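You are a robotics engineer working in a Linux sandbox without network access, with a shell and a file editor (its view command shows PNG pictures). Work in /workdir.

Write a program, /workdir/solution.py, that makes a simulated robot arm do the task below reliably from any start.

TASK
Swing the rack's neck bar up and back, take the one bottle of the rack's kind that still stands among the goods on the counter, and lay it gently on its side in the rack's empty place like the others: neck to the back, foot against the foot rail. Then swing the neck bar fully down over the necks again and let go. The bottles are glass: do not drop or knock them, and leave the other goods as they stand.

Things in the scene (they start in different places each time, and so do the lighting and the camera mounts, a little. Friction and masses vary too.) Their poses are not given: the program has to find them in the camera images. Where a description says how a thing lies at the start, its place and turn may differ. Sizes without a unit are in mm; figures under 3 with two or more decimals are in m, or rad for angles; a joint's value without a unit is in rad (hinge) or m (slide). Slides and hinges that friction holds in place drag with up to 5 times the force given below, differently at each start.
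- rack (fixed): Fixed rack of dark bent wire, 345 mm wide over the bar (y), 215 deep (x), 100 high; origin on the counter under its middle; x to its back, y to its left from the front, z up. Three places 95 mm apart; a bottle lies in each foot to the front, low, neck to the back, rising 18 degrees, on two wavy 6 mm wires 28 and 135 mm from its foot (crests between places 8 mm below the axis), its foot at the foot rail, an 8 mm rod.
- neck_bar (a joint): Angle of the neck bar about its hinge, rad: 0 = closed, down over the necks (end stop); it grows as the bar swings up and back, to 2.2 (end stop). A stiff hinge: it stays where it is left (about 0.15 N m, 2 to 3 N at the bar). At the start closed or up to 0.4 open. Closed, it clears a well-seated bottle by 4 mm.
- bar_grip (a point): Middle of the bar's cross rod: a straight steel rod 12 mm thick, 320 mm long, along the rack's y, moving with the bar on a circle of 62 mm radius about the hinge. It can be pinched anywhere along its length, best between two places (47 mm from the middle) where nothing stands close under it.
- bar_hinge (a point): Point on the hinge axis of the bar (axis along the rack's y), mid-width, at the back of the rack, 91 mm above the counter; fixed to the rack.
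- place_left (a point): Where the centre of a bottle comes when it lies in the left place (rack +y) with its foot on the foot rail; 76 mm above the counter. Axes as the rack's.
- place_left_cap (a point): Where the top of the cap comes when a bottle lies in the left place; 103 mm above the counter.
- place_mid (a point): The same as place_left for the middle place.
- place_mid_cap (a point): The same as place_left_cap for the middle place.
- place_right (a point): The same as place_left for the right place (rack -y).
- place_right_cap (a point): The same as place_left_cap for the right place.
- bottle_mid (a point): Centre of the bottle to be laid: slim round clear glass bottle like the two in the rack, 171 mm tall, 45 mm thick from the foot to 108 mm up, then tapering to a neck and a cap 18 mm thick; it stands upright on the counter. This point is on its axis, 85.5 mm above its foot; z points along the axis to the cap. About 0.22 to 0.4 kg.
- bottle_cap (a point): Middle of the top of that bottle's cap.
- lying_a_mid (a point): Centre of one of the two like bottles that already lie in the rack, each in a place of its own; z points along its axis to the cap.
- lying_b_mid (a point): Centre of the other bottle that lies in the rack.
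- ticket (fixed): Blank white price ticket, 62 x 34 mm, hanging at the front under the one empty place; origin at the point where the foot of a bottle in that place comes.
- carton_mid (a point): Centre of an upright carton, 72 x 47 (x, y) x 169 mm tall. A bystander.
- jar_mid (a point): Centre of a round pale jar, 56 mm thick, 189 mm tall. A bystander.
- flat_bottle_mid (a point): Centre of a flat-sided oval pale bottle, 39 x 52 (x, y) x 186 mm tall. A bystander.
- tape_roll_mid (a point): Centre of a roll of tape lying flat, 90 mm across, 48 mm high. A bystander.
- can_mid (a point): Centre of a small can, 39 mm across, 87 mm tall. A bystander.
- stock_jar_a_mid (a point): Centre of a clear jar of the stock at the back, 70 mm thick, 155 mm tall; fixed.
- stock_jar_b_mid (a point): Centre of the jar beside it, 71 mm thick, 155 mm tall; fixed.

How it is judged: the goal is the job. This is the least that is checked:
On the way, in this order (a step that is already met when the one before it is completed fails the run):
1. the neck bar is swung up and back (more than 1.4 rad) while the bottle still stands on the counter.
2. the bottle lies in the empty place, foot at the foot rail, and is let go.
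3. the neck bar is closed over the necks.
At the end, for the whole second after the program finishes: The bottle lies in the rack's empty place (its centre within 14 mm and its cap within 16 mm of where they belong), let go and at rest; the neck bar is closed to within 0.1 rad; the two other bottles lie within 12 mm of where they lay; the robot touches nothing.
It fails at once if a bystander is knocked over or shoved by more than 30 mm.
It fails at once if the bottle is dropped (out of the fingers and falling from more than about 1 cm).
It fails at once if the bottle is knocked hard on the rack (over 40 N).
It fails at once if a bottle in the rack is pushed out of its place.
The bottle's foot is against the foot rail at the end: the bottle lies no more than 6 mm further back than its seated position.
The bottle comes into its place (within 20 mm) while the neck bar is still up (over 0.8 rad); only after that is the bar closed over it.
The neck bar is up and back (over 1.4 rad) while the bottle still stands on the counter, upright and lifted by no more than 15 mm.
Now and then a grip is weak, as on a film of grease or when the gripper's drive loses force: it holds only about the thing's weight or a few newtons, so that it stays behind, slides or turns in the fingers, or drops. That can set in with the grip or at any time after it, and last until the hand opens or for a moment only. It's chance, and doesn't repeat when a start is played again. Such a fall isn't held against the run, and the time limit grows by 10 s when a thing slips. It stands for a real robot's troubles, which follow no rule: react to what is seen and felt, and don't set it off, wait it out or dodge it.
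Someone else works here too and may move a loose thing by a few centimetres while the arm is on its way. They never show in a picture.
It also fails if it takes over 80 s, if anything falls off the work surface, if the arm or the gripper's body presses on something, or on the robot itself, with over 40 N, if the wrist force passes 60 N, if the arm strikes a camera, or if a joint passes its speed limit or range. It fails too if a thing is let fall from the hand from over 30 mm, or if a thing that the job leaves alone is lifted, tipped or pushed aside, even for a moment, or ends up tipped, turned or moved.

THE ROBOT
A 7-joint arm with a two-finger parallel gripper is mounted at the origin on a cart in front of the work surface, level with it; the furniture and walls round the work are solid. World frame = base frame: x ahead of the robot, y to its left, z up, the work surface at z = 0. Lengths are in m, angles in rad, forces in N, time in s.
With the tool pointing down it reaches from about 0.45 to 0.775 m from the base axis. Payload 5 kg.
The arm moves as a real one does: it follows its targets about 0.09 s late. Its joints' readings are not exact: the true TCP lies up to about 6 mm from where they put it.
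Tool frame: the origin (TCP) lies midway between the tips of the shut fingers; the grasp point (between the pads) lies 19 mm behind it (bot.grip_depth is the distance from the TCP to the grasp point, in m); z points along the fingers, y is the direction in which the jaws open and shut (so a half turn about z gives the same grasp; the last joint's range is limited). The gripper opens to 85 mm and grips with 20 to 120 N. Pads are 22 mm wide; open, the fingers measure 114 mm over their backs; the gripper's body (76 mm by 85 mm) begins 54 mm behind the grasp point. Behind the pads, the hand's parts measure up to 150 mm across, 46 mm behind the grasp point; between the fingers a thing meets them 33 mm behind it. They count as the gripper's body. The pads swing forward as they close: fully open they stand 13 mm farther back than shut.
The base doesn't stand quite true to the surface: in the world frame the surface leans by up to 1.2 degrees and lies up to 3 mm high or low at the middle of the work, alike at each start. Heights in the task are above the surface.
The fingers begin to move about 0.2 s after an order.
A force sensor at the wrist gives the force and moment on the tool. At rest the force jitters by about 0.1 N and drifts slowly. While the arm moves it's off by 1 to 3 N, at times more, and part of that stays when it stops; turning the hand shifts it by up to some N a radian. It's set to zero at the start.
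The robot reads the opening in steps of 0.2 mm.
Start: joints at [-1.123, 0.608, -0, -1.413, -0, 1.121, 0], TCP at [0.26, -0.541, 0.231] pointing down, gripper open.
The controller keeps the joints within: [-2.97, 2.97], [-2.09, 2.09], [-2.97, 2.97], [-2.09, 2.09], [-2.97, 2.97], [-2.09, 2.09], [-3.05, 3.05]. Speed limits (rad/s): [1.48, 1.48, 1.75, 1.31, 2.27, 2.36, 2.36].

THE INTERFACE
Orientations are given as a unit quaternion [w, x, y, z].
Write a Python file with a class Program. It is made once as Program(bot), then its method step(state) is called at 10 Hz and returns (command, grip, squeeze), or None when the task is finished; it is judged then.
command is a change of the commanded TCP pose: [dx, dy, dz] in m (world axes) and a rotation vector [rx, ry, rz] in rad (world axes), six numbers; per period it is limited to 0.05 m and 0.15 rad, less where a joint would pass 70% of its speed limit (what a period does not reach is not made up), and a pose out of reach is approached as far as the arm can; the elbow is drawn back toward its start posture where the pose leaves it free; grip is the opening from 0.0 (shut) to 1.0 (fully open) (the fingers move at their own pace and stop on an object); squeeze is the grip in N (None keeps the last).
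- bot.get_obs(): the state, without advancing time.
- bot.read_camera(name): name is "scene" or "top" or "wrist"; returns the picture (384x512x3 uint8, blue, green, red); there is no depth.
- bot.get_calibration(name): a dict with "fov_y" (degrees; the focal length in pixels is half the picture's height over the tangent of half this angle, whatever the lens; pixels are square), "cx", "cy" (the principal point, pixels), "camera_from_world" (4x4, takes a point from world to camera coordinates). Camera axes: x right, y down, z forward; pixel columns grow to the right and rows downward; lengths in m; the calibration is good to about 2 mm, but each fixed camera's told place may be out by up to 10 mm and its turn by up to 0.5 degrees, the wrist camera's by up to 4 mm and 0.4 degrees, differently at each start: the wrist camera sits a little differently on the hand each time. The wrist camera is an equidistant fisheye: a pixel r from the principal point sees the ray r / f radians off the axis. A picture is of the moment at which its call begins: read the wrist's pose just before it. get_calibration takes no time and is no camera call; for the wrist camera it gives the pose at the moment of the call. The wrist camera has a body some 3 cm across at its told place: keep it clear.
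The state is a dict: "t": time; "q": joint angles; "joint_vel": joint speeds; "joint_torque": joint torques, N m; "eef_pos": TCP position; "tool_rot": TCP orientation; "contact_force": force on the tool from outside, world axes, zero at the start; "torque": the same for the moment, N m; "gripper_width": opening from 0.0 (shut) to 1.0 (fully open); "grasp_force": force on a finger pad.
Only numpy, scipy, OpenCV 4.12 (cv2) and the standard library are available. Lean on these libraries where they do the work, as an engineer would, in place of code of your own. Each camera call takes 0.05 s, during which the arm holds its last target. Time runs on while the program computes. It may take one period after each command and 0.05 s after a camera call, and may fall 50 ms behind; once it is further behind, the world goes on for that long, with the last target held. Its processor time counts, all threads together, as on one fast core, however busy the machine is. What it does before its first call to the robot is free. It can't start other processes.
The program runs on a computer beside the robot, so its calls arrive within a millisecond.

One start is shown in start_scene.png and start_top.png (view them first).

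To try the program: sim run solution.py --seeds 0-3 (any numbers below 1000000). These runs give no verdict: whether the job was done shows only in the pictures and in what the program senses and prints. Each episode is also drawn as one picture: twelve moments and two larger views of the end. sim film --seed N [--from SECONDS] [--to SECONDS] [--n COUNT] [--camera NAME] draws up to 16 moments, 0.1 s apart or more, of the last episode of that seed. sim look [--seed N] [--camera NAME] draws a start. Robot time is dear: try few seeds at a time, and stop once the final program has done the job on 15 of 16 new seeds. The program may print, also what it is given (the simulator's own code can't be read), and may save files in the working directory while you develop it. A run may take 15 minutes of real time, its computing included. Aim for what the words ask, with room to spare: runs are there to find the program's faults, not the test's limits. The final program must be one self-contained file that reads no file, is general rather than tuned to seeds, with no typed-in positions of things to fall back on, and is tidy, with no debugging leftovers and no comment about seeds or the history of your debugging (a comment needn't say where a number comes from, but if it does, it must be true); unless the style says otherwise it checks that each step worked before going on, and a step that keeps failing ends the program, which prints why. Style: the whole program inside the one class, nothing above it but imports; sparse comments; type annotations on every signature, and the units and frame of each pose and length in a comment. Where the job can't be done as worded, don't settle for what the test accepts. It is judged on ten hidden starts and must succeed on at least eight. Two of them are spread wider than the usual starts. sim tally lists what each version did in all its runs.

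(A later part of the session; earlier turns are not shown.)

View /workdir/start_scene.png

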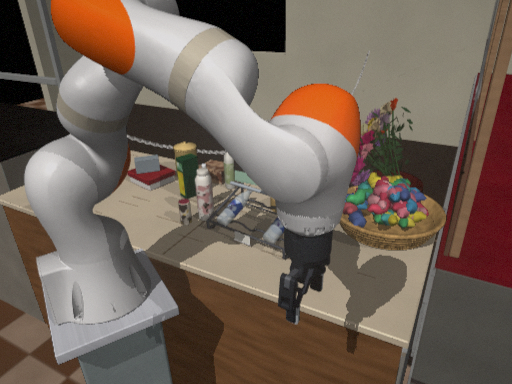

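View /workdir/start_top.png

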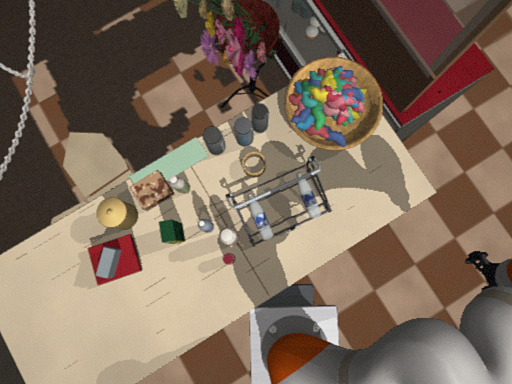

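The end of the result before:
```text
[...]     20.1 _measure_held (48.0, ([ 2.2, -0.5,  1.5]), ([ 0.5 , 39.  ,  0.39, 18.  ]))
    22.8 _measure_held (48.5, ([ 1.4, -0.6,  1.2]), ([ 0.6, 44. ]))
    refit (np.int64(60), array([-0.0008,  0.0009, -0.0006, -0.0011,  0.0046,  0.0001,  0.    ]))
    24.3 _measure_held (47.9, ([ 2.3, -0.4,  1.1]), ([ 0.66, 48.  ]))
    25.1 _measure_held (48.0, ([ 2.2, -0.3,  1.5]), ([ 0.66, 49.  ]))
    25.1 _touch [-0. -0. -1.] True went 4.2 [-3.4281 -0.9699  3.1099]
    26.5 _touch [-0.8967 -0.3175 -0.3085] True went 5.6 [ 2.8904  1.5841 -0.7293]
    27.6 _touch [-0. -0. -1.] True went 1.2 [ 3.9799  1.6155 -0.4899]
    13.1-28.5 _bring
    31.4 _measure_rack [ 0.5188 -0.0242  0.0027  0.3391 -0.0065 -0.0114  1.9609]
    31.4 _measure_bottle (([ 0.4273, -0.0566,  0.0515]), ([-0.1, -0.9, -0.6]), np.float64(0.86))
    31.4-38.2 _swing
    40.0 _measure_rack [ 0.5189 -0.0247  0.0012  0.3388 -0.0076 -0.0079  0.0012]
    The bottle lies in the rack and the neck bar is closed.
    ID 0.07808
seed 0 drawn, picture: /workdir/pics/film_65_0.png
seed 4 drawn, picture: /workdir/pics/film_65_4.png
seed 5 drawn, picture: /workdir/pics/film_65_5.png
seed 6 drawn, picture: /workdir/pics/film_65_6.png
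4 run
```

View /workdir/pics/film_65_4.png

```bash
cd /workdir/dev; sim tally; python3 show.py 4 5-9.2 44.3-46.2 | cut -c1-100 | awk 'NR%2'; python3 show.py 0 20.3-21.8; python3 show.py 5
```

View /tmp/a.png

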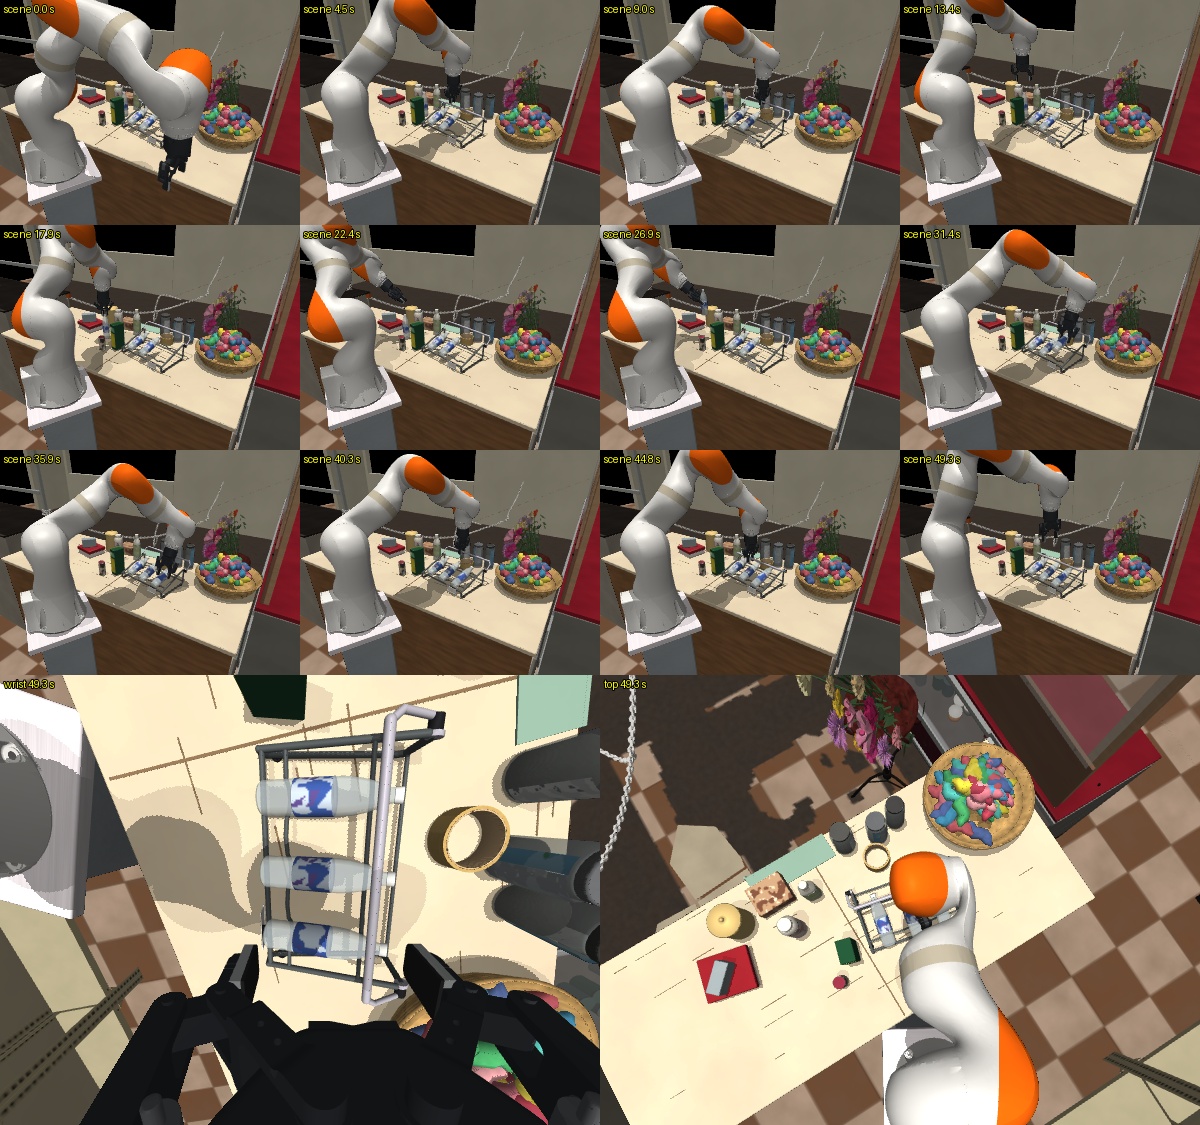

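```text
version 1, dev/survey.py: 1 runs, on seeds 0; peak wrist force 3 N, highest fall 0 mm, largest shift of a thing to be left alone 0 mm
version 2, dev/dump.py: 24 runs, on seeds 0-23; peak wrist force 0 N, highest fall 0 mm, largest shift of a thing to be left alone 0 mm
version 3, dev/dump.py: 24 runs, on seeds 0-23; peak wrist force 0 N, highest fall 0 mm, largest shift of a thing to be left alone 0 mm
version 4, dev/survey.py: 8 runs, on seeds 1-8; peak wrist force 3 N, highest fall 0 mm, largest shift of a thing to be left alone 0 mm
version 5, dev/run.py: 1 runs, on seeds 8; peak wrist force 34 N, highest fall 0 mm, largest shift of a thing to be left alone 0 mm
version 6, dev/run.py: 3 runs, on seeds 0-1,14; peak wrist force 40 N, highest fall 11 mm, largest shift of a thing to be left alone 0 mm
version 7, dev/run.py: 4 runs, on seeds 0,4-6; peak wrist force 20 N, highest fall 1 mm, largest shift of a thing to be left alone 0 mm
The program as it stands hasn't run.
5.0 [572.4 123.8 115.5] [-0.1 -0.   0.1] [ 0.8  1.1 -0.5] w25.9 g0 _move
5.2 [576.2 125.1 115.5] [-3.2 -1.  -0. ] [ 1.1  0.7 -0. ] w25.9 g0 _move
5.4 [579.1 126.  115.5] [-2.4 -0.8 -0. ] [1.  0.8 0. ] w25.9 g0 _move
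5.6 [581.1 126.6 117.8] [-1.9 -0.6 -2. ] [ 1.1  0.7 -0.2] w25.9 g0 _swing
5.8 [585.9 128.3 122.7] [-5.  -1.7 -4.7] [-6.7 -1.8 -7.8] w25.9 g4 _swing
6.0 [592.5 130.5 128. ] [-6.8 -2.3 -5.2] [-9.4 -3.  -4.6] w26.1 g5 _swing
6.2 [599.5 132.8 132.4] [-7.3 -2.4 -4.3] [-11.1  -3.    0. ] w26.1 g7 _swing
6.4 [606.8 135.2 135.8] [-7.6 -2.5 -3.3] [-11.8  -3.7   3.5] w26.1 g7 _swing
6.6 [614.4 137.6 138.2] [-7.7 -2.5 -2.3] [-11.9  -3.6   6.2] w26.1 g7 _swing
6.8 [622.1 140.1 138.8] [-7.6 -2.5 -0.6] [-11.2  -2.8   6.3] w26.1 g6 _swing
7.0 [629.7 142.6 137.3] [-7.4 -2.4  1.5] [-9.7 -2.8 11.5] w26.1 g6 _swing
7.2 [637.1 145.  134.7] [-7.1 -2.3  2.4] [-8.6 -2.8 10. ] w26.1 g5 _swing
7.4 [644.3 147.2 131.1] [-6.8 -2.2  3.3] [-7.7 -2.2  8.5] w26.1 g5 _swing
7.6 [651.1 149.4 126.6] [-6.4 -2.1  4.1] [-6.9 -1.7  8.4] w26.1 g4 _swing
7.8 [657.2 151.3 121.3] [-5.8 -1.9  4.8] [-6.  -1.9  7.4] w26.1 g4 _swing
8.0 [661.1 152.5 117.1] [-3.8 -1.2  3.7] [-6.1 -1.3  7.5] w26.1 g4 _swing
8.2 [663.3 153.2 114.4] [-2.3 -0.7  2.5] [-5.6 -1.5  7.1] w26.1 g4 _swing
8.4 [664.6 153.6 112.7] [-1.5 -0.5  1.6] [-6.3 -1.4  7.2] w26.1 g4 _swing
8.6 [665.1 153.7 112. ] [-0.8 -0.3  0.7] [-5.9 -1.8  7. ] w26.1 g4 _swing
8.8 [659.5 151.9 111.9] [4.8 1.6 0.1] [ 1.4  0.3 -0. ] w25.9 g0 _move
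9.0 [658.5 151.6 111.9] [1.  0.3 0. ] [ 0.6  0.4 -0.2] w25.9 g0 _move
44.4 [554.7 117.9 101.9] [1.6 0.5 1.8] [8.  3.3 7.4] w26.1 g4 _swing
44.5 [554.3 117.8 100.9] [1.4 0.4 1.4] [8.4 3.1 7.6] w26.1 g4 _swing
44.8 [553.8 117.6  99.9] [1.3 0.4 1.4] [8.2 3.2 7.8] w26.1 g4 _swing
45.0 [553.4 117.5  98.9] [1.3 0.4 1.4] [8.  3.5 7.3] w26.1 g4 _swing
45.1 [553.  117.4  98. ] [1.3 0.4 1.4] [8.1 3.2 7.4] w26.1 g4 _swing
45.4 [552.7 117.2  97. ] [1.5 0.4 1.4] [9.5 3.2 9.1] w26.1 g5 _swing
45.5 [552.3 117.1  96. ] [1.8 0.5 1.6] [12.2  4.  11.6] w26.1 g6 _swing
45.8 [554.3 117.7  95.5] [-0.3 -0.2  1.3] [14.6  5.3 13.7] w26.1 g7 _move
46.0 [558.8 119.2  95.5] [-3.4 -1.1  0.1] [ 0.3  0.5 -0.3] w25.9 g0 _move
46.1 [558.8 119.2 103.5] [-0.1 -0.  -8. ] [ 0.9  0.2 -0.4] w25.9 g0 _move
20.4 [500.  390.  161.2] [-0.1 -0.1  0.6] [-1.1 -0.7 -2.9] w14.5 g67 _touch
20.5 [500.  390.  160.5] [-0.1 -0.   1.1] [-0.9 -1.  -2.9] w14.5 g67 _touch
20.6 [500.  390.  159.8] [-0.1 -0.1  1.1] [-0.7 -1.1 -3. ] w14.5 g67 _touch
20.7 [500.  390.  159.1] [-0.1 -0.1  1.1] [-0.8 -1.  -3.3] w14.5 g67 _touch
20.8 [500.  390.  158.4] [-0.1 -0.1  1.1] [-0.7 -1.  -3. ] w14.5 g67 _touch
20.9 [500.  390.  157.7] [-0.1 -0.1  1.1] [-0.9 -1.3 -2.6] w14.5 g67 _touch
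21.0 [500. 390. 157.] [-0.1 -0.1  1.1] [-0.9 -1.1 -2.8] w14.5 g67 _touch
21.1 [500.  390.  157.7] [0.2 0.1 0.1] [-1.3 -2.4 11.6] w14.5 g69 _touch
21.2 [500.  390.  157.7] [0.2 0.1 0.1] [-1.3 -2.3  8.9] w14.5 g69 _set_fingers
21.3 [500.  390.  157.7] [0.1 0.  0.2] [-0.8 -2.   4. ] w14.5 g68 _set_fingers
21.4 [500.  390.  157.7] [0.1 0.  0.2] [-0.8 -1.7  4. ] w14.5 g68 _set_fingers
21.5 [500.  390.  157.7] [-0. -0.  0.] [-1.  -0.7 -0.1] w27.5 g0 _set_fingers
21.6 [500.  390.  157.7] [-0.  0. -0.] [-1.  -0.9  0.2] w42.4 g0 _set_fingers
21.7 [500.  390.  157.7] [-0.  0.  0.] [-1.1 -0.9 -0. ] w45.1 g0 _set_fingers
21.8 [500.  390.  165.7] [-0.  0. -8.] [-1.2 -0.8  0.1] w45.1 g0 _move
```

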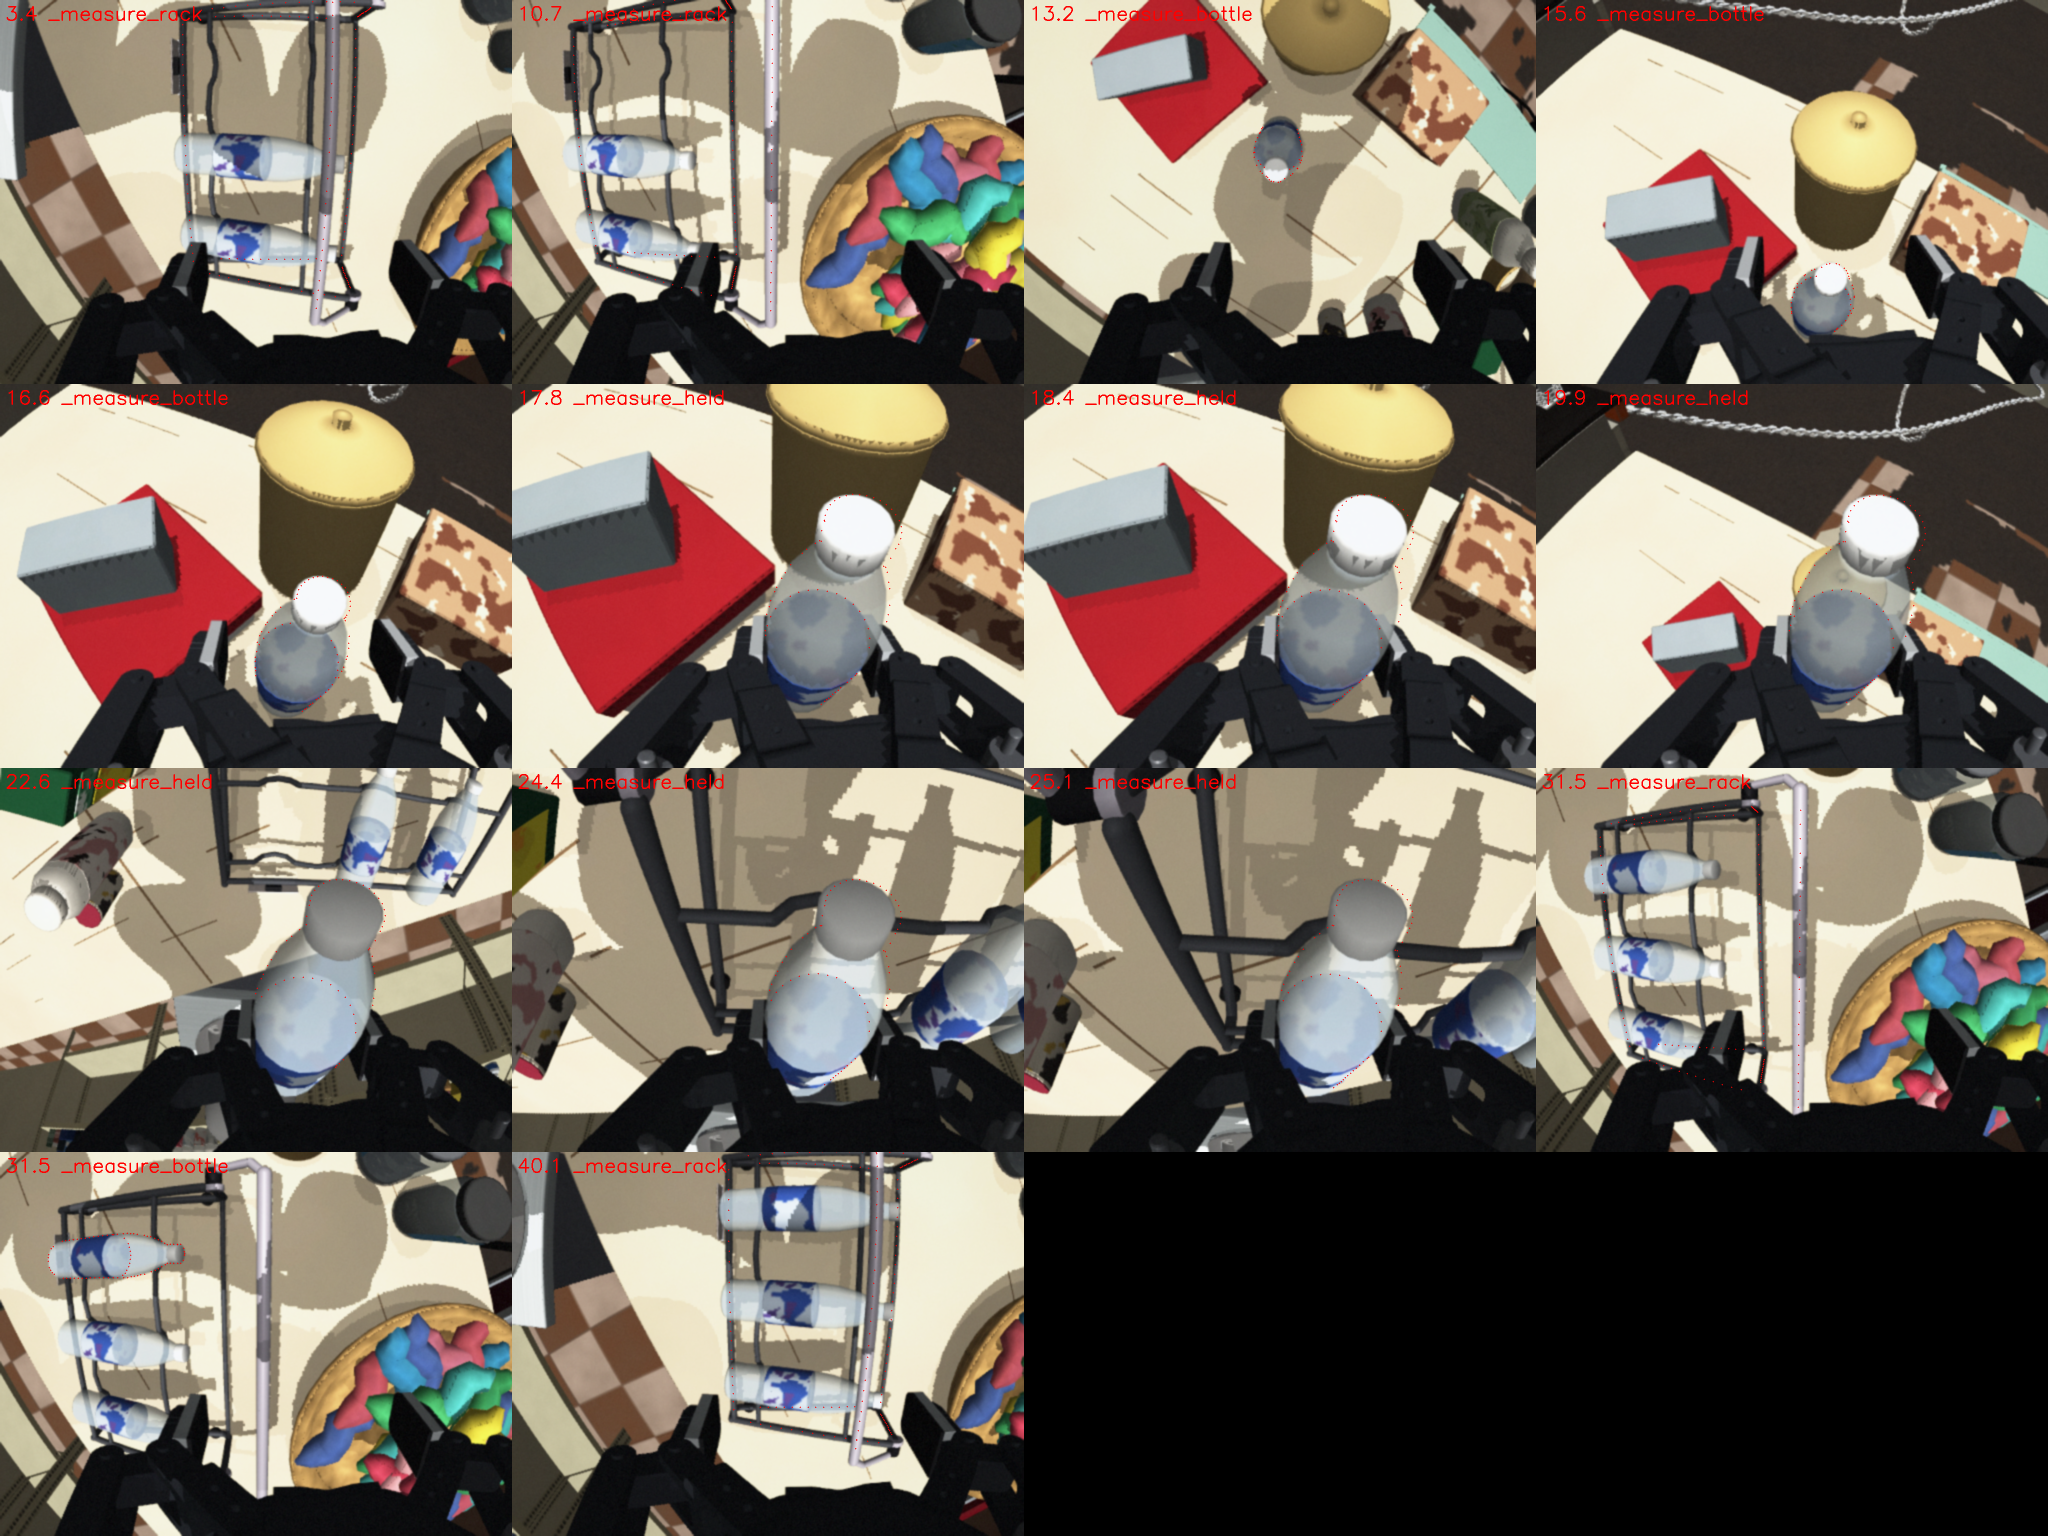

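```bash
cd /workdir/dev; python3 - <<'E'
from ed import Ed
e=Ed();rep,cut=e.rep,e.cut
# bottle fit with a little lean allowed
cut("        def model(change: np.ndarray) -> Program.Outline:","        self.dbg = hits.mean()",'''        def model(change: np.ndarray) -> Program.Outline:
            return self._bottle_outline(view, moved(change[:3], change[3:]))

        def moved(shift: np.ndarray, turn: np.ndarray) -> np.ndarray:
            axis = Rotation.from_rotvec(turn).apply(bottle[1])
            return np.array([bottle[0] + shift + self.GRIP_HEIGHT * (bottle[1] - axis), axis])

        start = self._scan(view, model(np.zeros(6)), self._grid(*np.eye(3)[:2], reach, 0.0025), 3)[1]
        change, hits = self._fit(view, model, np.append(start, np.zeros(3)),
                                 np.array([0.01, 0.01, 0.002, 0.008, 0.008, 0.1]), (10, 5, 2))
''')
rep("        return moved(change) if hits.mean() > 0.55 and abs(change[2]) < 0.009 else None","""        if hits.sum() < 15 or hits.mean() < 0.55 or abs(change[2]) > 0.009:
            return None
        return moved(change[:3], change[3:] * self.UP)""")
rep("np.linalg.norm(self._force() - calm) > 22:","np.linalg.norm(self._force()) > np.linalg.norm(calm) + 18:")
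# rack measurement with second looks
cut("    def _measure_rack","    @staticmethod\n    def _counter_mask",'''    def _measure_rack(self, view: View) -> bool:
        """Refines the rack's pose and reads the bar's angle from a wrist picture, if it shows them."""
        rack = self._fit_rack(view, self.rack, (0.02, 0.02, 0.004, 0.03, 0.003, 0.003, 1e-4), (22, 10, 5))[0]
        angles, scores = np.arange(-0.06, 2.26, 0.02), []
        for angle in angles:
            rod = self._flatten(view, self._rack_outline(view, np.r_[rack[:6], angle]))
            strength = self._edge_strength(view, tuple(part[-26:] for part in rod), np.array([-1.0, 0.0, 1.0]))
            scores.append(strength.max(axis=1).clip(0, 0.12).mean())
        rack[6] = angles[np.argmax(scores)]
        rack, hits = self._fit_rack(view, rack, (0.005, 0.005, 0.005, 0.02, 0.008, 0.008, 0.1), (4, 2, 2))
        self.dbg = (hits[:-26].sum(), hits[-26:].sum())
        if hits[:-26].sum() < 40 or hits[-26:].sum() < 8:
            return False
        self.rack = rack
        return True

''')
rep("def _fit_rack(self, view: View, spread: tuple,","def _fit_rack(self, view: View, guess: Array, spread: tuple,")
rep("self._fit(view, model, self.rack, np.array(spread), reaches)","self._fit(view, model, guess, np.array(spread), reaches)")
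rep("self._fit_rack(top, (0.02","self._fit_rack(top, self.rack, (0.02")
rep("self._fit_rack(view, (0.003, 0.003, 0.002,","self._fit_rack(view, self.rack, (0.003, 0.003, 0.002,")
cut("    def _look_at_bar","    def _swing",'''    def _look_at_bar(self, x: float = 0.0, y: float = 0.0) -> Steps:
        """Looks past the rod at a gap between the wires, from x and y further on (rack frame, m)."""
        eye = self._rod(self.rack[6], 0.075 * np.sign(self.bar_yaw) + y)
        if self.rack[6] < 1.0:
            eye[0] += (eye[0] - 0.062) * (0.40 - eye[2]) / (eye[2] - 0.05)
        yield from self._look_from(self._from_rack(eye + [x, 0, 0]), self.bar_yaw)

    def _read_rack(self, y: float = 0.0) -> Steps:
        """Measures the rack and its bar, moving on while the picture is poor; returns the view."""
        for x in (0.0, -0.04, 0.04, 0.0):
            expected = self.rack[6]
            yield from self._look_at_bar(x, y)
            view = self._look("wrist")
            if self._measure_rack(view) and abs(self.rack[6] - expected) < 0.3:
                return view
        raise self.Failure("the wrist camera does not show the rack and its bar")

''')
cut("            for _ in range(2):\n                expected","            if low <","            yield from self._read_rack()\n")
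rep("""            yield from self._look_at_bar(self.place_y)
            view, seat = self._measure_rack(), self._seat(self.place_y)
""","""            view = yield from self._read_rack(0.4 * self.place_y)
            seat = self._seat(self.place_y)
""")
rep("        self._measure_rack()\n        self.top_shift","        yield from self._read_rack()\n        self.top_shift")
rep("            if angle > 0.15 or drag is None:\n                drag = push if drag is None else drag + 0.3 * (push - drag)\n            if push > 32 or (way < 0 and angle < 0.15 and push > max(drag, 6) + 8):",
"            ending = angle > 1.5 if way > 0 else angle < 0.15\n            if not ending:\n                drag += 0.3 * (push - drag)\n            if push > 32 or (ending and push > max(drag, 10) + 7):")
rep("self._force(), first, 0.0, None","self._force(), first, 0.0, 15.0")
rep("self._set_bar(self.BAR_OPEN, 1.8, 2.4)","self._set_bar(self.BAR_OPEN, 1.55, 2.4)")
# resync
rep("        yield from self._move(pose, settle=3)\n\n    # ---- The neck","""        yield from self._move(pose, settle=3)
        # Make up for whatever the controller had to cut from earlier commands.
        actual = Rotation.from_quat(self.state["tool_rot"], scalar_first=True)
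        behind = np.append(pose[:3] - self.state["eef_pos"],
                           (Rotation.from_matrix(self._tool_axes(pose)) * actual.inv()).as_rotvec())
        if np.max(abs(behind) / [1, 1, 1, 4, 4, 4]) > 0.003:
            for _ in range(5):
                yield behind / 5, 1.0, self.squeeze
            yield from self._rest(3)

    # ---- The neck""")
# planning
cut("    def _carry_height","    def _over_place",'''    def _carry_room(self, start: Array, end: Array, held: Array, heights: Array) -> Array:
        """Clearance (m) of hand and bottle on level ways between hand poses, for each TCP height (m)."""
        way = np.linspace(start, end, 24)
        return np.array([self._clearance(self._at_height(way, height), self._with_bottle(held)).min(axis=0)
                         for height in heights])

    def _carry_height(self, start: Array, end: Array) -> float:
        """The lowest TCP height (m) that takes the held bottle over the goods and suits the arm."""
        heights = np.linspace(0.2, self.CARRY_HEIGHT, 6)
        routes = np.array([[self._at_height(start, height), self._at_height(end, height), end] for height in heights])
        good = (self._carry_room(start, end, self.held, heights) > 0.025) & (self._joint_room(routes) > 0.08)
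        return float(heights[good][0] if good.any() else heights[-1])

    def _can_lay(self, held: Array) -> bool:
        """Whether this grip keeps the wrist camera off the open bar and the fingers off the wires."""
        pose = self._hand_pose(held, self._seat(self.place_y), self.rack[3])
        camera = self._to_rack(pose[:3] + self._tool_axes(pose) @ self.HAND[-1, :3])
        gap = (self._rod(self.rack[6], 0) - camera)[[0, 2]]
        return bool(np.hypot(gap[0].clip(0), gap[1].clip(max=0)) > 0.034 and pose[4] < 0.45
                    and 0.05 < self._grip_height(held) < 0.116)

''')
rep("(48, 56, 66), bearings","(48, 56, 63), bearings");rep("slants = (60, 70, 80, 90)","slants = (72, 81, 90)")
rep("        grips, hold, which = grips[within]","        within &= np.array([self._can_lay(held) for held in holds])[hold]\n        grips, hold, which = grips[within]")
rep("        clear = self._clearance(grips, self.HAND)\n        merit","        if len(grips) == 0:\n            return None\n        clear = self._clearance(grips, self.HAND)\n        merit")
rep("0.004 * abs(np.radians(slants)[hold] - 1.0)","0.03 * abs(np.radians(slants)[hold] - 0.93)")
cut("        high = self._at_height(grips","        best = np.argmax",'''        room = self._joint_room(np.stack([
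            self._at_height(grips, self.CLEAR_HEIGHT), grips, self._at_height(grips, self.CARRY_HEIGHT),
            self._at_height(over, self.CARRY_HEIGHT), self._raised(over, -0.11)], axis=1))
''')
rep("    LOWEST_PITCH = -0.52  # rad: tilted further back over the rack, the camera would near the open bar\n","")
rep("above all the goods\n","above all the goods\n    CARRY_HEIGHT = 0.30  # m: the same with the bottle gripped by its side\n")
cut("        return None if plan is None else (start","    # ---- Moving",'''        if plan is None or self._clearance(start, self.HAND) < 0:
            return None
        end = self._hand_pose(self.NECK_HOLD, plan[0], start[3])
        height = self._shift_height(start, end)
        route = np.array([[start, self._at_height(start, height), self._at_height(end, height), end]])
        return (start, end) if self._joint_room(route)[0] > 0 else None

    def _shift_height(self, start: Array, end: Array) -> Array:
        """TCP heights (m) for carrying by the cap: just off the counter where the way is free."""
        low = np.max(start[..., 2]) + 0.01
        return np.where(self._carry_room(start, end, self.NECK_HOLD, np.array([low]))[0] > 0.006, low, low + 0.205)

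''')
rep("""            pose[4] = max(pose[4], self.LOWEST_PITCH)
            yield from self._move(pose, speed, settle=3)
            self._slip(self._look("wrist"))
""","""            if self._can_lay(self.held):
                planned = self._hand_pose(self.held, behind, self.rack[3])
            yield from self._move(self._raised(planned, height), speed, settle=3)
            if height > 0.01:
                self._slip(self._look("wrist"))
""")
rep("            pose = self._raised(self._hand_pose(self.held, behind, self.rack[3]), height)\n","")
cut("        for height, speed in ((0.025","        yield from self._lower(0.024)",'''        pose = self._hand_pose(self.held, behind, self.rack[3])
        yield from self._move(self._raised(pose, 0.025), 0.2, settle=3)
        self._slip(self._look("wrist"))
        if self._can_lay(self.held):
            pose = self._hand_pose(self.held, behind, self.rack[3])
        yield from self._move(self._raised(pose, 0.006), 0.06, settle=3)
''')
rep("self._carry_height(start, over, self.held, np.arange(0.2, 0.325, 0.02), 0.025)","self._carry_height(start, over)")
rep("if self.LOWEST_PITCH < self._over_place(self.held)[4] < 0.45 and self._grip_height(self.held) < 0.118:","if self._can_lay(self.held):")
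# first survey inside the retry loop
rep("""    def _stow(self, bottle: Array, aside: Array) -> Steps:
        \"\"\"Gets the bottle from a world pose into its place, whatever happens to it on the way.\"\"\"
        for _ in range(9):
            try:
""","""    def _stow(self, top: View, aside: Array) -> Steps:
        \"\"\"Gets the bottle into its place, starting anew after a move, a slip or a fall.\"\"\"
        bottle = None
        for attempt in range(9):
            try:
                if bottle is None:
                    bottle = yield from (self._find_again(aside) if attempt else self._survey(top, False))
""")
rep("                bottle = yield from self._find_again(aside)\n","                bottle = None\n")
rep("        bottle = yield from self._survey(top, False)\n        yield from self._stow(bottle, start)","        yield from self._stow(top, start)")
e.save()
s=open('dbg.py').read().replace("o=s.rack.copy()","o=(r,s.rack.copy(),np.array(s.dbg))");open('dbg.py','w').write(s)
E
cd /workdir; sim run dev/dump.py --seeds 24-79 > /tmp/o.txt; grep -E "^seed [0-9]+:|^    -?[0-9]" /tmp/o.txt | paste - - | awk '{gsub(":","",$2); system("mv dev/data/start_"$NF".pkl dev/data/s"$2".pkl")}'
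cd dev; cat > t1.py <<'E'
from off import *
import os
I=[];H=[];n=0
for k in range(80):
    if not os.path.exists(f'data/s{k}.pkl'):continue
    b,p,look=mk();S=pickle.load(open(f'data/s{k}.pkl','rb'));top=look(S[0])
    try: p._find_rack(top);B=p._find_bottle(top,False)
    except p.Failure as e: print(k,e);continue
    b.set(S[2]);cal=p._calibrate_wrist()
    p._map_goods(top,B);a0=p.rack[6];p.rack[6]=1.95
    p.home=S[0][1]['q'];p.state={'q':np.array([ 0.4543,0.5329,0.0597,-1.376,-0.0321,1.2336,-0.0607])};p.pose=np.array([.52,.28,.29,.577,0]);p.dbg=()
    plan=p._plan_grip(B[None],np.zeros(1),.007);sh=None
    if plan is None:
        sh=p._plan_shift(B);n+=1
        if sh is not None: plan=p._plan_grip(np.array([[[*sh[1][:2],0],[0,0,1]]]),np.zeros(1),.007)
    g=None if plan is None else p._hand_pose(plan[1],plan[0],plan[2])
    print(k,'' if cal else 'NOCAL',np.r_[p.rack[[0,1,3]],a0].round(2),'%.2f'%p.label_contrast,B[0,:2].round(2),None if g is None else np.degrees(g[3:]).round(),np.array(p.dbg).round(3),'' if sh is None else 'SHIFT %s %.2f %.3f'%(sh[1][:2],p._shift_height(*sh),p._clearance(sh[0],p.HAND)))
    if k>=24:
        z=draw(p,top,[p._bottle_outline(top,B)]);P=lambda x:tuple(((p._project(top,p._from_rack(x))+.5)*2).astype(int))
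        cv2.line(z,P(p._rod(2.,-.173)),P(p._rod(2.,.173)),(255,0,255),1);cv2.circle(z,P(p.SEAT_FOOT+[.08,p.place_y,.02]),5,(0,255,255),-1)
        I.append(cv2.resize(z[200:600,200:800],None,fx=.55,fy=.55,interpolation=cv2.INTER_AREA))
print(n);cv2.imwrite('/tmp/a.png',tile(I[:30],6));cv2.imwrite('/tmp/b.png',tile(I[30:],6))
E
OMP_NUM_THREADS=1 python3 t1.py
```

View /tmp/a.png

View /tmp/b.png

```text
0  [ 0.48 -0.02 -0.42  0.18] 0.33 [0.57 0.31] [-22.  56.] [ 0.031  0.3   35.   ] SHIFT [0.5  0.39] 0.37 0.026
1  [ 0.59 -0.04 -0.09  0.08] 0.34 [0.49 0.32] [122.  56.] [ 0.031  0.218 39.   ] SHIFT [0.44 0.21] 0.17 0.025
2  [ 0.53 -0.03 -0.14  0.26] 0.34 [0.44 0.34] [-54.  48.] [ 0.027  0.29  32.   ] 
3  [ 0.58 -0.13  0.02  0.26] 0.34 [0.49 0.27] [-27.  48.] [ 0.014  0.173 12.   ] 
4  [0.53 0.07 0.31 0.36] 0.32 [0.47 0.33] [-32.  48.] [ 0.03   0.221 21.   ] SHIFT [0.38 0.42] 0.17 0.026
5  [ 0.52 -0.08  0.09  0.16] 0.34 [0.42 0.52] [71. 48.] [ 0.014  0.176 12.   ] 
6  [ 0.52 -0.02  0.35  0.05] 0.28 [0.64 0.26] [-22.  48.] [0.013 0.414 3.   ] 
7  [ 0.54 -0.03 -0.14  0.22] 0.35 [0.45 0.3 ] [-19.  48.] [0.014 0.094 9.   ] 
8  [ 0.55 -0.07  0.13  0.23] 0.32 [0.56 0.23] [70. 48.] [ 0.031  0.242 24.   ] 
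9  [ 0.56 -0.03  0.26  0.26] 0.36 [0.49 0.35] [-33.  56.] [ 0.032  0.261 43.   ] 
10  [ 0.56 -0.08 -0.38  0.07] 0.30 [0.5  0.18] [104.  48.] [ 0.03   0.274 40.   ] 
11  [ 0.49 -0.08 -0.46  0.14] 0.17 [0.54 0.26] [125.  48.] [ 0.021  0.253 15.   ] 
12  [ 0.54 -0.03  0.11  0.34] 0.35 [0.54 0.31] [66. 56.] [0.008 0.117 3.   ] 
13  [0.55 0.02 0.23 0.29] 0.30 [0.41 0.43] [-26.  56.] [ 0.038  0.254 32.   ] 
14  [0.56 0.07 0.72 0.38] 0.33 [0.54 0.34] [119.  48.] [ 0.023  0.17  12.   ] SHIFT [0.38 0.27] 0.17 0.018
15  [ 0.49 -0.09  0.23 -0.05] 0.28 [0.56 0.19] [48. 48.] [ 0.03   0.232 19.   ] SHIFT [0.62 0.27] 0.17 0.034
16  [ 0.5  -0.03 -0.03  0.09] 0.35 [0.64 0.3 ] [61. 48.] [0.022 0.241 9.   ] SHIFT [0.59 0.27] 0.37 0.007
17  [0.51 0.   0.14 0.25] 0.30 [0.42 0.3 ] [95. 48.] [0.016 0.1   3.   ] 
18  [ 0.53 -0.04 -0.09  0.21] 0.33 [0.41 0.23] [117.  48.] [ 0.03   0.131 31.   ] 
19  [ 0.56 -0.08 -0.24  0.16] 0.32 [0.67 0.17] [-10.  48.] [ 0.031  0.278 42.   ] 
20  [ 0.6  -0.13 -0.06  0.  ] 0.24 [0.38 0.25] [129.  56.] [ 0.03   0.178 21.   ] 
21  [ 0.57 -0.08  0.05  0.08] 0.31 [0.51 0.3 ] [-45.  56.] [ 0.05  0.25 43.  ] 
22  [ 0.53 -0.08  0.04  0.12] 0.35 [0.62 0.29] [61. 48.] [ 0.016  0.354 13.   ] 
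23  [ 0.48 -0.02  0.22  0.25] 0.29 [0.35 0.25] [-32.  48.] [ 0.035  0.133 10.   ] SHIFT [0.38 0.42] 0.17 0.050
24  [ 0.53 -0.08 -0.23  0.1 ] 0.26 [0.41 0.3 ] [-31.  56.] [ 0.043  0.256 31.   ] SHIFT [0.47 0.36] 0.37 0.037
25  [ 0.59 -0.11 -0.33 -0.52] 0.29 [0.62 0.33] [101.  48.] [ 0.03   0.273 42.   ] SHIFT [0.59 0.27] 0.37 0.011
26  [0.53 0.06 0.42 0.12] 0.32 [0.43 0.42] [-23.  48.] [ 0.024  0.264 23.   ] 
27  [0.52 0.03 0.33 0.12] 0.34 [0.48 0.35] [72. 48.] [0.018 0.084 5.   ] 
28  [ 0.52 -0.05 -0.56  0.23] 0.33 [0.61 0.25] [74. 56.] [ 0.031  0.234 27.   ] 
29  [ 0.5  -0.04  0.02 -0.11] 0.34 [0.46 0.25] [157.  48.] [ 0.032  0.274 26.   ] 
30  [ 0.5  -0.11 -0.09  0.25] 0.15 [0.53 0.33] [-54.  48.] [ 0.035  0.161 11.   ] SHIFT [0.44 0.21] 0.17 0.028
31  [ 0.54 -0.05 -0.02 -0.07] 0.35 [0.42 0.21] [138.  48.] [ 0.036  0.248 35.   ] 
32  [ 0.6  -0.02 -0.17  0.07] 0.28 [0.4  0.52] [68. 48.] [ 0.03   0.134 38.   ] 
33  [ 0.57 -0.05 -0.38  0.19] 0.32 [0.34 0.35] [-59.  48.] [ 0.034  0.239 26.   ] 
34  [ 0.52 -0.1  -0.03  0.02] 0.30 [0.43 0.36] [87. 48.] [ 0.026  0.105 15.   ] 
35  [ 0.58 -0.08 -0.07  0.2 ] 0.29 [0.55 0.34] [-2. 56.] [ 0.032  0.313 44.   ] SHIFT [0.47 0.48] 0.17 0.030
36  [0.5  0.03 0.42 0.2 ] 0.31 [0.38 0.23] [152.  48.] [ 0.013  0.251 12.   ] 
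37  [ 0.5  -0.07 -0.1   0.15] 0.32 [0.55 0.36] [-26.  48.] [ 0.034  0.155 11.   ] SHIFT [0.41 0.42] 0.37 0.028
38  [ 0.55 -0.11 -0.37  0.14] 0.31 [0.39 0.31] [-65.  48.] [ 0.031  0.148 15.   ] 
39  [ 0.55 -0.11 -0.01  0.11] 0.20 [0.56 0.29] [-48.  48.] [ 0.033  0.164 13.   ] SHIFT [0.35 0.39] 0.37 0.041
40  [ 0.53 -0.07  0.1   0.22] 0.15 [0.46 0.15] [-54.  48.] [ 0.023  0.111 22.   ] 
41  [ 0.57 -0.12 -0.21 -0.01] 0.18 [0.38 0.23] [135.  48.] [ 0.03   0.164 24.   ] 
42  [ 0.52 -0.04 -0.16  0.01] 0.30 [0.38 0.26] [-46.  48.] [0.014 0.122 4.   ] 
43  [ 0.5  -0.06 -0.06  0.36] 0.36 [0.53 0.16] [-115.   48.] [0.01  0.169 1.   ] 
44  [ 0.57 -0.12 -0.07  0.14] 0.16 [0.53 0.38] [-29.  48.] [ 0.022  0.329 21.   ] 
45  [0.49 0.01 0.36 0.34] 0.34 [0.53 0.34] [-36.  48.] [ 0.025  0.319 23.   ] 
46  [ 0.6  -0.14 -0.02  0.02] 0.36 [0.45 0.34] [-47.  48.] [ 0.028  0.266 29.   ] 
47  [ 0.56 -0.07 -0.42  0.27] 0.34 [0.53 0.43] [-18.  48.] [ 0.032  0.277 29.   ] SHIFT [0.47 0.42] 0.37 0.006
48  [ 0.58 -0.11 -0.03  0.27] 0.35 [0.47 0.16] [-65.  48.] [ 0.035  0.143 21.   ] SHIFT [0.44 0.15] 0.17 0.044
49  [0.5  0.08 0.06 0.31] 0.32 [0.56 0.31] [-22.  56.] [ 0.03   0.247 32.   ] SHIFT [0.38 0.45] 0.37 0.025
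50  [ 0.5  -0.04  0.3  -0.06] 0.34 [0.54 0.32] [-38.  48.] [0.034 0.141 9.   ] SHIFT [0.35 0.42] 0.37 0.032
51  [0.53 0.06 0.04 0.17] 0.19 [0.42 0.29] [-65.  56.] [ 0.013  0.236 12.   ] 
52  [ 0.52 -0.11 -0.15  0.14] 0.32 [0.55 0.25] [132.  48.] [0.014 0.378 7.   ] 
53  [ 0.57 -0.05 -0.12  0.26] 0.34 [0.48 0.29] [-49.  48.] [ 0.033  0.252 34.   ] SHIFT [0.29 0.42] 0.37 0.035
54  [ 0.52 -0.1   0.24  0.37] 0.29 [0.57 0.16] [-72.  48.] [0.026 0.338 5.   ] 
55  [0.51 0.04 0.09 0.21] 0.34 [0.48 0.3 ] [-32.  48.] [ 0.034  0.247 25.   ] SHIFT [0.35 0.45] 0.37 0.027
56  [ 0.53 -0.02  0.61 -0.01] 0.35 [0.46 0.24] [-36.  48.] [0.016 0.106 5.   ] 
57  [ 0.55 -0.12  0.11  0.07] 0.36 [0.63 0.27] [83. 48.] [ 0.012  0.395 16.   ] 
58  [ 0.59 -0.06 -0.35  0.04] 0.18 [0.53 0.29] [-24.  56.] [ 0.049  0.266 32.   ] SHIFT [0.5  0.36] 0.17 0.026
59  [ 0.58 -0.08 -0.5   0.14] 0.33 [0.38 0.16] [151.  48.] [ 0.033  0.25  43.   ] 
60  [ 0.58 -0.06 -0.08  0.15] 0.31 [0.38 0.41] [-37.  48.] [ 0.034  0.198 20.   ] 
61  [ 0.54 -0.06  0.35 -0.12] 0.37 [0.33 0.34] [-66.  48.] [0.023 0.14  9.   ] 
63  [ 0.55 -0.11 -0.1   0.05] 0.31 [0.5  0.12] [137.  48.] [ 0.019  0.329 16.   ] 
64  [ 0.6  -0.02 -0.04  0.26] 0.32 [0.39 0.44] [-28.  48.] [ 0.037  0.249 28.   ] 
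65  [ 0.59 -0.13 -0.23  0.18] 0.34 [0.5  0.17] [98. 56.] [ 0.032  0.218 32.   ] 
66  [ 0.59 -0.12 -0.3  -0.24] 0.19 [0.5  0.25] [-30.  48.] [ 0.03   0.183 49.   ] 
67  [ 0.53 -0.1  -0.39  0.15] 0.34 [0.47 0.27] [-38.  48.] [ 0.02   0.205 46.   ] 
68  [ 0.56 -0.01  0.12  0.2 ] 0.30 [0.36 0.31] [-71.  48.] [ 0.033  0.255 27.   ] 
69  [0.52 0.05 0.06 0.3 ] 0.29 [0.52 0.36] [-41.  48.] [0.015 0.377 9.   ] 
70  [ 0.5  -0.01  0.45 -0.03] 0.30 [0.65 0.28] [95. 48.] [0.008 0.495 1.   ] 
72  [ 0.57 -0.03 -0.42  0.17] 0.29 [0.51 0.2 ] [142.  48.] [ 0.031  0.329 40.   ] 
73  [ 0.55 -0.16  0.34  0.12] 0.36 [0.6 0.2] [58. 48.] [ 0.031  0.235 27.   ] 
74  [ 0.52  0.06  0.55 -0.06] 0.34 [0.43 0.4 ] [-29.  48.] [ 0.033  0.241 23.   ] 
75  [ 0.49 -0.04  0.31  0.34] 0.35 [0.43 0.46] [-13.  48.] [ 0.038  0.227 25.   ] 
76  [ 0.54 -0.09 -0.39  0.08] 0.18 [0.44 0.35] [114.  48.] [ 0.029  0.257 20.   ] 
77  [ 0.56  0.06 -0.12  0.18] 0.19 [0.56 0.39] [-7. 48.] [ 0.03   0.292 32.   ] SHIFT [0.41 0.48] 0.37 0.020
78  [ 0.53  0.05  0.15 -0.09] 0.34 [0.56 0.33] [-42.  56.] [ 0.035  0.248 38.   ] SHIFT [0.35 0.42] 0.37 0.021
79  [ 0.54 -0.08  0.14  0.27] 0.15 [0.59 0.18] [-55.  48.] [0.012 0.363 2.   ] 
22
mv: cannot stat 'dev/data/start_0.09836.pkl': No such file or directory
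mv: cannot stat 'dev/data/start_0.10043.pkl': No such file or directory
```

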